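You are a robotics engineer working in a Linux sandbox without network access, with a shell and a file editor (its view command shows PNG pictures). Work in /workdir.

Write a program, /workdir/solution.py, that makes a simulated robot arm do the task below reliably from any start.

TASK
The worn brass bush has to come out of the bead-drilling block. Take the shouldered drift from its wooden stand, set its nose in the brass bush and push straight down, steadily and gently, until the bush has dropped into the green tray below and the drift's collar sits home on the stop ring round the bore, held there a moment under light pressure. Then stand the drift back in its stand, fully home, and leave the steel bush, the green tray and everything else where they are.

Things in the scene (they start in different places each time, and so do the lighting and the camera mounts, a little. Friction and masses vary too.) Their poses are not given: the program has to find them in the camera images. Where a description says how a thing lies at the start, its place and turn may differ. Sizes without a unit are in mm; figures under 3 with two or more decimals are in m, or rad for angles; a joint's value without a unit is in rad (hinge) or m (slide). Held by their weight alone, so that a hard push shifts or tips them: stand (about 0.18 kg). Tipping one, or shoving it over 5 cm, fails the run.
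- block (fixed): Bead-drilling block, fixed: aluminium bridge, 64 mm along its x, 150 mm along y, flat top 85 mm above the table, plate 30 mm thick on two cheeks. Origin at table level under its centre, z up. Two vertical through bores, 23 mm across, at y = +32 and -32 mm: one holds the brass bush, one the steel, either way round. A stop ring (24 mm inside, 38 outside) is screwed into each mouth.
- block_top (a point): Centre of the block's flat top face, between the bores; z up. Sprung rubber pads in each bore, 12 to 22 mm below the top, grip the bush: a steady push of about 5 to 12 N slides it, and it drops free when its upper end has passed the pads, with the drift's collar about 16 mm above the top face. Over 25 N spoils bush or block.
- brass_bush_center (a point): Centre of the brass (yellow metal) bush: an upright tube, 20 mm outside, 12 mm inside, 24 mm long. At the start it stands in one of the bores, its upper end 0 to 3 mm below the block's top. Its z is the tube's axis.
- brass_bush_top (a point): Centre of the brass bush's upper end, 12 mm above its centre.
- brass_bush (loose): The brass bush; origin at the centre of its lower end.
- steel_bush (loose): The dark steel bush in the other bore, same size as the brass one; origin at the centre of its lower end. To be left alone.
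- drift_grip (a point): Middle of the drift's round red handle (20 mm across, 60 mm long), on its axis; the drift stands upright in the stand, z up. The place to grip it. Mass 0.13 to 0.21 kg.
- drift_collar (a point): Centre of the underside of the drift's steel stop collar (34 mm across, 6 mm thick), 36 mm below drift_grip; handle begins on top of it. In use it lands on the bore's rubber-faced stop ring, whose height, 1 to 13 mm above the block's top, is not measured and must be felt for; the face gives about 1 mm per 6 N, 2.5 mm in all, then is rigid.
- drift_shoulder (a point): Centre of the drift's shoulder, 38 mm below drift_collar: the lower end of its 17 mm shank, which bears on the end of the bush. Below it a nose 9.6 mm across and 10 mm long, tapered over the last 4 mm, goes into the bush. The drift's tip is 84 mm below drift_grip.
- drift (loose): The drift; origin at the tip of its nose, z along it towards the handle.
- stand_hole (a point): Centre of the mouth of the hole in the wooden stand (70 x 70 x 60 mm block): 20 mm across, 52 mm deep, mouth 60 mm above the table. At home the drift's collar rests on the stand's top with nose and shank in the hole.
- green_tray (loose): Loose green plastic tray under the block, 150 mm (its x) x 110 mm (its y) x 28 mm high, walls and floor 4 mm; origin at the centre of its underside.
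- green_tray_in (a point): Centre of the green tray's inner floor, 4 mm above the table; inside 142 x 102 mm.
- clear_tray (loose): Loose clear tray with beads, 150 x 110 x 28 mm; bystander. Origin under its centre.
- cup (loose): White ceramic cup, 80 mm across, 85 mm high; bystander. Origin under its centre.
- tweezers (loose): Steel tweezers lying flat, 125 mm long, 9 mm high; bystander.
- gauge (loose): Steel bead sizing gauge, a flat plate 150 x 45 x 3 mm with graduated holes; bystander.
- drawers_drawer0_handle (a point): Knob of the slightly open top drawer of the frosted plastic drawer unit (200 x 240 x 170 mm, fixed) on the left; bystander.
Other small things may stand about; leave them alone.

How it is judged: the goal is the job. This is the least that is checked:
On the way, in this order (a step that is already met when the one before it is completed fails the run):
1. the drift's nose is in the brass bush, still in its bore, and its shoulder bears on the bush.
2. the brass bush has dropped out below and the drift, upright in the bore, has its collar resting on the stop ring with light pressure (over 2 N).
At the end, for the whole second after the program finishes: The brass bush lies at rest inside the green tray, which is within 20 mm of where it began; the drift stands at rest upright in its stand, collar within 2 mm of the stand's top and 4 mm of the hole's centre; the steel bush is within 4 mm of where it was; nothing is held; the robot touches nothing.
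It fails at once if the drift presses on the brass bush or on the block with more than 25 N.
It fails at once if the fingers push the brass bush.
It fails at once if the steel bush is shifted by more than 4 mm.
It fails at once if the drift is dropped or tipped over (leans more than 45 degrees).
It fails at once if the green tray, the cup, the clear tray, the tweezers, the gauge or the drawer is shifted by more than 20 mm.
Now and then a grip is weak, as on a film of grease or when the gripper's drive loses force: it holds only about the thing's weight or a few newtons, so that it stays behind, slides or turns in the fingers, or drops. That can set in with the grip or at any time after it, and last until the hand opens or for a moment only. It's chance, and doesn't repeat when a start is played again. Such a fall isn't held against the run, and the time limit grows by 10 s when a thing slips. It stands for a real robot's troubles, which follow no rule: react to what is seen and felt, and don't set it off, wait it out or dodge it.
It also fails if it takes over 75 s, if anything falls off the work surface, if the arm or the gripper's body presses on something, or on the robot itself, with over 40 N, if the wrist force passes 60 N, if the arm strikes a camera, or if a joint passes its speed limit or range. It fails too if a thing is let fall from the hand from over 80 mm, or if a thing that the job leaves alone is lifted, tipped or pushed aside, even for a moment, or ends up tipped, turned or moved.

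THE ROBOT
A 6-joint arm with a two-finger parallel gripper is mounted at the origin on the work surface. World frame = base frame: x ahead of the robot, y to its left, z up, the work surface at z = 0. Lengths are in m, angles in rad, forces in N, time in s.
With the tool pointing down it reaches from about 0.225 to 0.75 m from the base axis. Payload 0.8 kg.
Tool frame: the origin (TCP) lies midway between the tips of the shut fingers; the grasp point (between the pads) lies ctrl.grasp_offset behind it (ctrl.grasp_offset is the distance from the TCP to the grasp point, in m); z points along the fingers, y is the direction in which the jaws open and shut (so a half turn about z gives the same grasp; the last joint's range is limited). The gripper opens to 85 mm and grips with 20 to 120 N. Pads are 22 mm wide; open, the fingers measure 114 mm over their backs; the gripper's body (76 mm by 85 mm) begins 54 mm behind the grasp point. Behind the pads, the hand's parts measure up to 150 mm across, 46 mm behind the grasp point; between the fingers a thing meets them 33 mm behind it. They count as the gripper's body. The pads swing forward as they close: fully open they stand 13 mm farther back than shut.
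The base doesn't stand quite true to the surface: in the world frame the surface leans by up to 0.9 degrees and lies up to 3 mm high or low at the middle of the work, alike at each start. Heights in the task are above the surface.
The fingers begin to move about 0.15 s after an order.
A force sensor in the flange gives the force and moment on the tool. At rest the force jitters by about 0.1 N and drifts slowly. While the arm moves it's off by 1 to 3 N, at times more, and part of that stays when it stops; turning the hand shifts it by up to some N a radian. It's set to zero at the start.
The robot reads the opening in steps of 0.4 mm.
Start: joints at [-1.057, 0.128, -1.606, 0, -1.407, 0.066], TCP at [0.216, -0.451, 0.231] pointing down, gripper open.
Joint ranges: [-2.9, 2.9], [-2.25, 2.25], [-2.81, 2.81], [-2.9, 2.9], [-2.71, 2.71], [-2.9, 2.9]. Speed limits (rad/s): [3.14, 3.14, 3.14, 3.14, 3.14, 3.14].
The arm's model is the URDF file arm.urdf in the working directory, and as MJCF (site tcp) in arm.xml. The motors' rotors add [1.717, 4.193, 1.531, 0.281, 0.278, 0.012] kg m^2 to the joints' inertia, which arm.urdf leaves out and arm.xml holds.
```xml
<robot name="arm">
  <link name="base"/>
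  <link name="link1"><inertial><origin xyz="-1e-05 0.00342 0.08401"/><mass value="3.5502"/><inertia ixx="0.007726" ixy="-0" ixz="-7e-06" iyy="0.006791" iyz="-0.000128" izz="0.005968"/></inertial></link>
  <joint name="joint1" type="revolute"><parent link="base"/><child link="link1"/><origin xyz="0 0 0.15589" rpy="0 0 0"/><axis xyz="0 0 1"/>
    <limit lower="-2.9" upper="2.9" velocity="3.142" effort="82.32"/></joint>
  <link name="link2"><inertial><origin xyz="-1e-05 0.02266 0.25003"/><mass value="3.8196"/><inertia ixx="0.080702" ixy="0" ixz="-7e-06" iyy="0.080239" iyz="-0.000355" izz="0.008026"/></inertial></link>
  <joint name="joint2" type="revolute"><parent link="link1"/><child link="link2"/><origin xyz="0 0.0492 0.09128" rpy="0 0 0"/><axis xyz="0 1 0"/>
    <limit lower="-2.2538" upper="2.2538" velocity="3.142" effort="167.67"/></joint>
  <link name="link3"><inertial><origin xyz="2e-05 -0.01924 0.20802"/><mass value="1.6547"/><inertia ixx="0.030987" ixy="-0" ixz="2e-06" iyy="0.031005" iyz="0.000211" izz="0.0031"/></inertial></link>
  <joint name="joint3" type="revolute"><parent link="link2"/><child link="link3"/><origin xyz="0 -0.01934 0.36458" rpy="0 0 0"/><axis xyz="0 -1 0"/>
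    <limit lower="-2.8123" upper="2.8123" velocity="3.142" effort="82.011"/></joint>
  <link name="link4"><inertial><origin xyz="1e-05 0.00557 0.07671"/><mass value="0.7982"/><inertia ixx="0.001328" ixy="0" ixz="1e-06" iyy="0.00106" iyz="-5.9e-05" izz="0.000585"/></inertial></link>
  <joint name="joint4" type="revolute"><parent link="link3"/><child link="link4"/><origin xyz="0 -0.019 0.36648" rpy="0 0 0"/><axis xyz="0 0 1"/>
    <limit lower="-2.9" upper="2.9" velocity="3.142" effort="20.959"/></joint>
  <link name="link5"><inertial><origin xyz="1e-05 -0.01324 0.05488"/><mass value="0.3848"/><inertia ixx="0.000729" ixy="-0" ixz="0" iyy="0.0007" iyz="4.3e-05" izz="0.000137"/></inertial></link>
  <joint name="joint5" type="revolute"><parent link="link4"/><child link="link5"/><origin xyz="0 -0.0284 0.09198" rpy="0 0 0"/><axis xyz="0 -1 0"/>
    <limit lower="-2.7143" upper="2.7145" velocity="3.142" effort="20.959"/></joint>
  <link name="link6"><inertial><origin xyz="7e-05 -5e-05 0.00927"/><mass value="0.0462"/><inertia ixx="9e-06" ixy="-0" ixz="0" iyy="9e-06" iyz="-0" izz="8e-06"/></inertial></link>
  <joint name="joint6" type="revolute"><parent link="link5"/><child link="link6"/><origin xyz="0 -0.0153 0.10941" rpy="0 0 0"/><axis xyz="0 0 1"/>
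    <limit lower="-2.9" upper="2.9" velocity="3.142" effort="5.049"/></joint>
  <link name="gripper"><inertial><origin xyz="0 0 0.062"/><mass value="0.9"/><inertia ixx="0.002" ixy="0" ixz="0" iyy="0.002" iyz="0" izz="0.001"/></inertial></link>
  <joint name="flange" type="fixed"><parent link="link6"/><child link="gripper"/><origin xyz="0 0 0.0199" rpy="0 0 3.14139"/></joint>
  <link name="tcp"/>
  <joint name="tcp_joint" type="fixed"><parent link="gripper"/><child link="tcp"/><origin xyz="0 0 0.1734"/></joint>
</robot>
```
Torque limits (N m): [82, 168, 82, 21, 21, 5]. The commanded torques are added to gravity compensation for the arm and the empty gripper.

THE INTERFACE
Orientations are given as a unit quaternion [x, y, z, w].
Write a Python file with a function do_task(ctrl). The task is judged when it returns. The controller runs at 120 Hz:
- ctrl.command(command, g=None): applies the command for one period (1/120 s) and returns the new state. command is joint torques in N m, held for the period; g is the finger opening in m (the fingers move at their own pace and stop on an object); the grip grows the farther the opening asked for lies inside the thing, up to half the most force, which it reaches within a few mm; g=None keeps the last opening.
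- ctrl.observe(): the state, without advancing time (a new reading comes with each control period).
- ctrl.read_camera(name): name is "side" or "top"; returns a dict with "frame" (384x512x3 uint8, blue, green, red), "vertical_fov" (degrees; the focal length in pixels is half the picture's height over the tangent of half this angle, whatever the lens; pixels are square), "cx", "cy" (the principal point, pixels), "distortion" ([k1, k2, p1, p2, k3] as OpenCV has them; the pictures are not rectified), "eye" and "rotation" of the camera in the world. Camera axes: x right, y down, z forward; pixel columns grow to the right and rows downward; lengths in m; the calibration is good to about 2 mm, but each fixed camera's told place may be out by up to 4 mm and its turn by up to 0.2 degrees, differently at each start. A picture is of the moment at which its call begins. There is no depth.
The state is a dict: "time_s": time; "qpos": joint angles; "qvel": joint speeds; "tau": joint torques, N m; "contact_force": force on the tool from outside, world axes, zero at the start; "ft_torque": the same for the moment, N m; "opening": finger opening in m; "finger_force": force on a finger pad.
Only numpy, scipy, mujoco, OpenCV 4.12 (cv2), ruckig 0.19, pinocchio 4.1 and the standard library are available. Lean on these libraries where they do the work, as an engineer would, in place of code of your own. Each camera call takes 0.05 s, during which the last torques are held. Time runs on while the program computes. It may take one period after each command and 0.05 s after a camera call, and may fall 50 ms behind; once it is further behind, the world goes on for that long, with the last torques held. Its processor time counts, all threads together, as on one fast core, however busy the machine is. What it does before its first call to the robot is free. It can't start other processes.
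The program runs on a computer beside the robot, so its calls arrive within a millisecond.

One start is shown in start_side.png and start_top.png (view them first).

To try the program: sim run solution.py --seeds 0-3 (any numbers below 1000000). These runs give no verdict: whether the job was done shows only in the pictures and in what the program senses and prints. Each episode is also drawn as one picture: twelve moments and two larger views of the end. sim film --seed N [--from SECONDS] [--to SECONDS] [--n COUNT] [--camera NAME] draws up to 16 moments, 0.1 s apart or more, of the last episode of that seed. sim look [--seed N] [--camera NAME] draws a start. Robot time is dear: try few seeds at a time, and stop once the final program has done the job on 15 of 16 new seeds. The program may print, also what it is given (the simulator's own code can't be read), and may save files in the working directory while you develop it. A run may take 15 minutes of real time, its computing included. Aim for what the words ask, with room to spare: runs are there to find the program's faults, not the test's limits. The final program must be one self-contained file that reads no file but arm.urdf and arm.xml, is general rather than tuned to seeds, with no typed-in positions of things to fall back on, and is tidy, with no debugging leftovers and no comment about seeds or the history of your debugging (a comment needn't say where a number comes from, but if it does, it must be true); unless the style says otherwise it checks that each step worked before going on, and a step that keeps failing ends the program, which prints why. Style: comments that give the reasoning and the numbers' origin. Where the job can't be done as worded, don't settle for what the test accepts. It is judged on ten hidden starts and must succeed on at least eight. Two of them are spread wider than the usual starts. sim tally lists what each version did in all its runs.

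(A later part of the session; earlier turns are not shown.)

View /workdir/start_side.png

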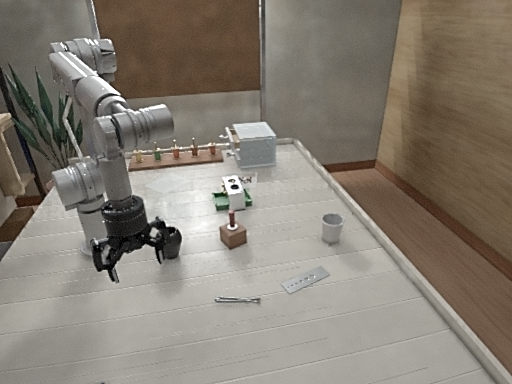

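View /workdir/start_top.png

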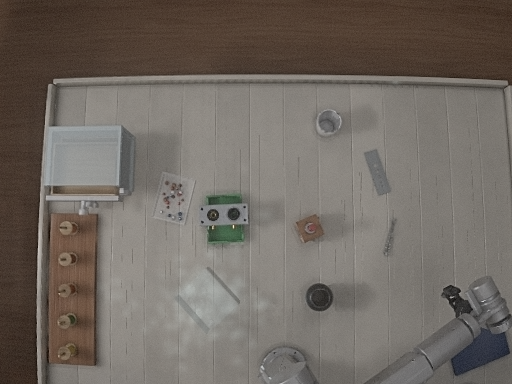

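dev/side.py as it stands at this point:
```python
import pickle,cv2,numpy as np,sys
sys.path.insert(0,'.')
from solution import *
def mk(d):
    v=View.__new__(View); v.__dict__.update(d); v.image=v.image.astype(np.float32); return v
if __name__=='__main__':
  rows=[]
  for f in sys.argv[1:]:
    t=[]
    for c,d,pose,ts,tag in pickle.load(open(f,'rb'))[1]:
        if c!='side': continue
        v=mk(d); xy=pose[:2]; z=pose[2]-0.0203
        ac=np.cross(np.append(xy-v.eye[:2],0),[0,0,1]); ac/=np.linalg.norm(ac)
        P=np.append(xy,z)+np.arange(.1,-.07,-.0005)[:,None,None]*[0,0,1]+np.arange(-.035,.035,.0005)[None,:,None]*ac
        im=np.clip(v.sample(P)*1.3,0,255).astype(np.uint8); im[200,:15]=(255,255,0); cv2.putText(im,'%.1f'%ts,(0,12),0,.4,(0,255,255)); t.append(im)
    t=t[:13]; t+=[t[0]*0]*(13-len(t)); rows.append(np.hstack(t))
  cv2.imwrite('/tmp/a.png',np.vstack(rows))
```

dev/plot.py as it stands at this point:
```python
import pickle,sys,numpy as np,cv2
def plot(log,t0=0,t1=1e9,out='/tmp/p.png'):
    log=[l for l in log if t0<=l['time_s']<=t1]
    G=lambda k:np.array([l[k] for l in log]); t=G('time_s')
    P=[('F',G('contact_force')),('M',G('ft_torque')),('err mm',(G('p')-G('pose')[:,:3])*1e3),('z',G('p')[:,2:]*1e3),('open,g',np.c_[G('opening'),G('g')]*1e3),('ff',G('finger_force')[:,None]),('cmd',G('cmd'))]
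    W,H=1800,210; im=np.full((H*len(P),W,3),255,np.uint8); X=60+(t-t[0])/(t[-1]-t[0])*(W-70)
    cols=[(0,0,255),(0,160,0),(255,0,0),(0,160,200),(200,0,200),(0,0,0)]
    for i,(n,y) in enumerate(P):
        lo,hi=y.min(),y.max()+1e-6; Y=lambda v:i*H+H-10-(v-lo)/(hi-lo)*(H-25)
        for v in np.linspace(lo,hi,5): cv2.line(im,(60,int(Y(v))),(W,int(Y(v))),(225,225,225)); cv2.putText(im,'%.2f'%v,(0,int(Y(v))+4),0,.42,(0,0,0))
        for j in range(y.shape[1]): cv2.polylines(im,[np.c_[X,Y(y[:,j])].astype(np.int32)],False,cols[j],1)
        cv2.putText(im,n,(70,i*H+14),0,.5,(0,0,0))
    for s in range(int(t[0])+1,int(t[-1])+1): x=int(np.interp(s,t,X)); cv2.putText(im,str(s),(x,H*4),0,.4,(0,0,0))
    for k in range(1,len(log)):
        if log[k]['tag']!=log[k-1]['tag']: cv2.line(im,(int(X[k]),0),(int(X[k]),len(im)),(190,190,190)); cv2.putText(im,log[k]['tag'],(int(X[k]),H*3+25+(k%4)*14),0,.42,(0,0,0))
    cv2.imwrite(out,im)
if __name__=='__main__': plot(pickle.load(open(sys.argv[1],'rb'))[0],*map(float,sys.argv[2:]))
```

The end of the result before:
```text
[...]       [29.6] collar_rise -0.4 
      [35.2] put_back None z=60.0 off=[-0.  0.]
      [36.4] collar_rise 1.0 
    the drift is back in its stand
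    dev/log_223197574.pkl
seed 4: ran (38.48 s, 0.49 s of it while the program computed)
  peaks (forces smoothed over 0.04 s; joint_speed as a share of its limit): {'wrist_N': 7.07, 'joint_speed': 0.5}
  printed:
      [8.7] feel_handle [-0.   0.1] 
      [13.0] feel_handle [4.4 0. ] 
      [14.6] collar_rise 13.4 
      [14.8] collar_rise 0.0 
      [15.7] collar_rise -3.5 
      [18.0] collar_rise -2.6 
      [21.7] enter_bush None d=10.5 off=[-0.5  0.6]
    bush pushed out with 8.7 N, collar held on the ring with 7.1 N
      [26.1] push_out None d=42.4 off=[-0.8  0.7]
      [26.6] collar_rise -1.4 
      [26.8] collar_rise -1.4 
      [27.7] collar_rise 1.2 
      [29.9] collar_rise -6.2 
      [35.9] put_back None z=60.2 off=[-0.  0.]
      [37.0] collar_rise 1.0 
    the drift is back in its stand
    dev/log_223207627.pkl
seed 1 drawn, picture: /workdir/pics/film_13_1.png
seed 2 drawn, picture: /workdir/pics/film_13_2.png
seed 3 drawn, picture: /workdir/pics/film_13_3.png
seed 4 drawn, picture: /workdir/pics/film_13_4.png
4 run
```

View /workdir/pics/film_13_2.png

```bash
cd /workdir; python3 dev/side.py dev/log_223212625.pkl dev/log_223201385.pkl dev/log_223197574.pkl dev/log_223207627.pkl; python3 dev/plot.py dev/log_223197574.pkl
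```

View /tmp/a.png

View /tmp/p.png

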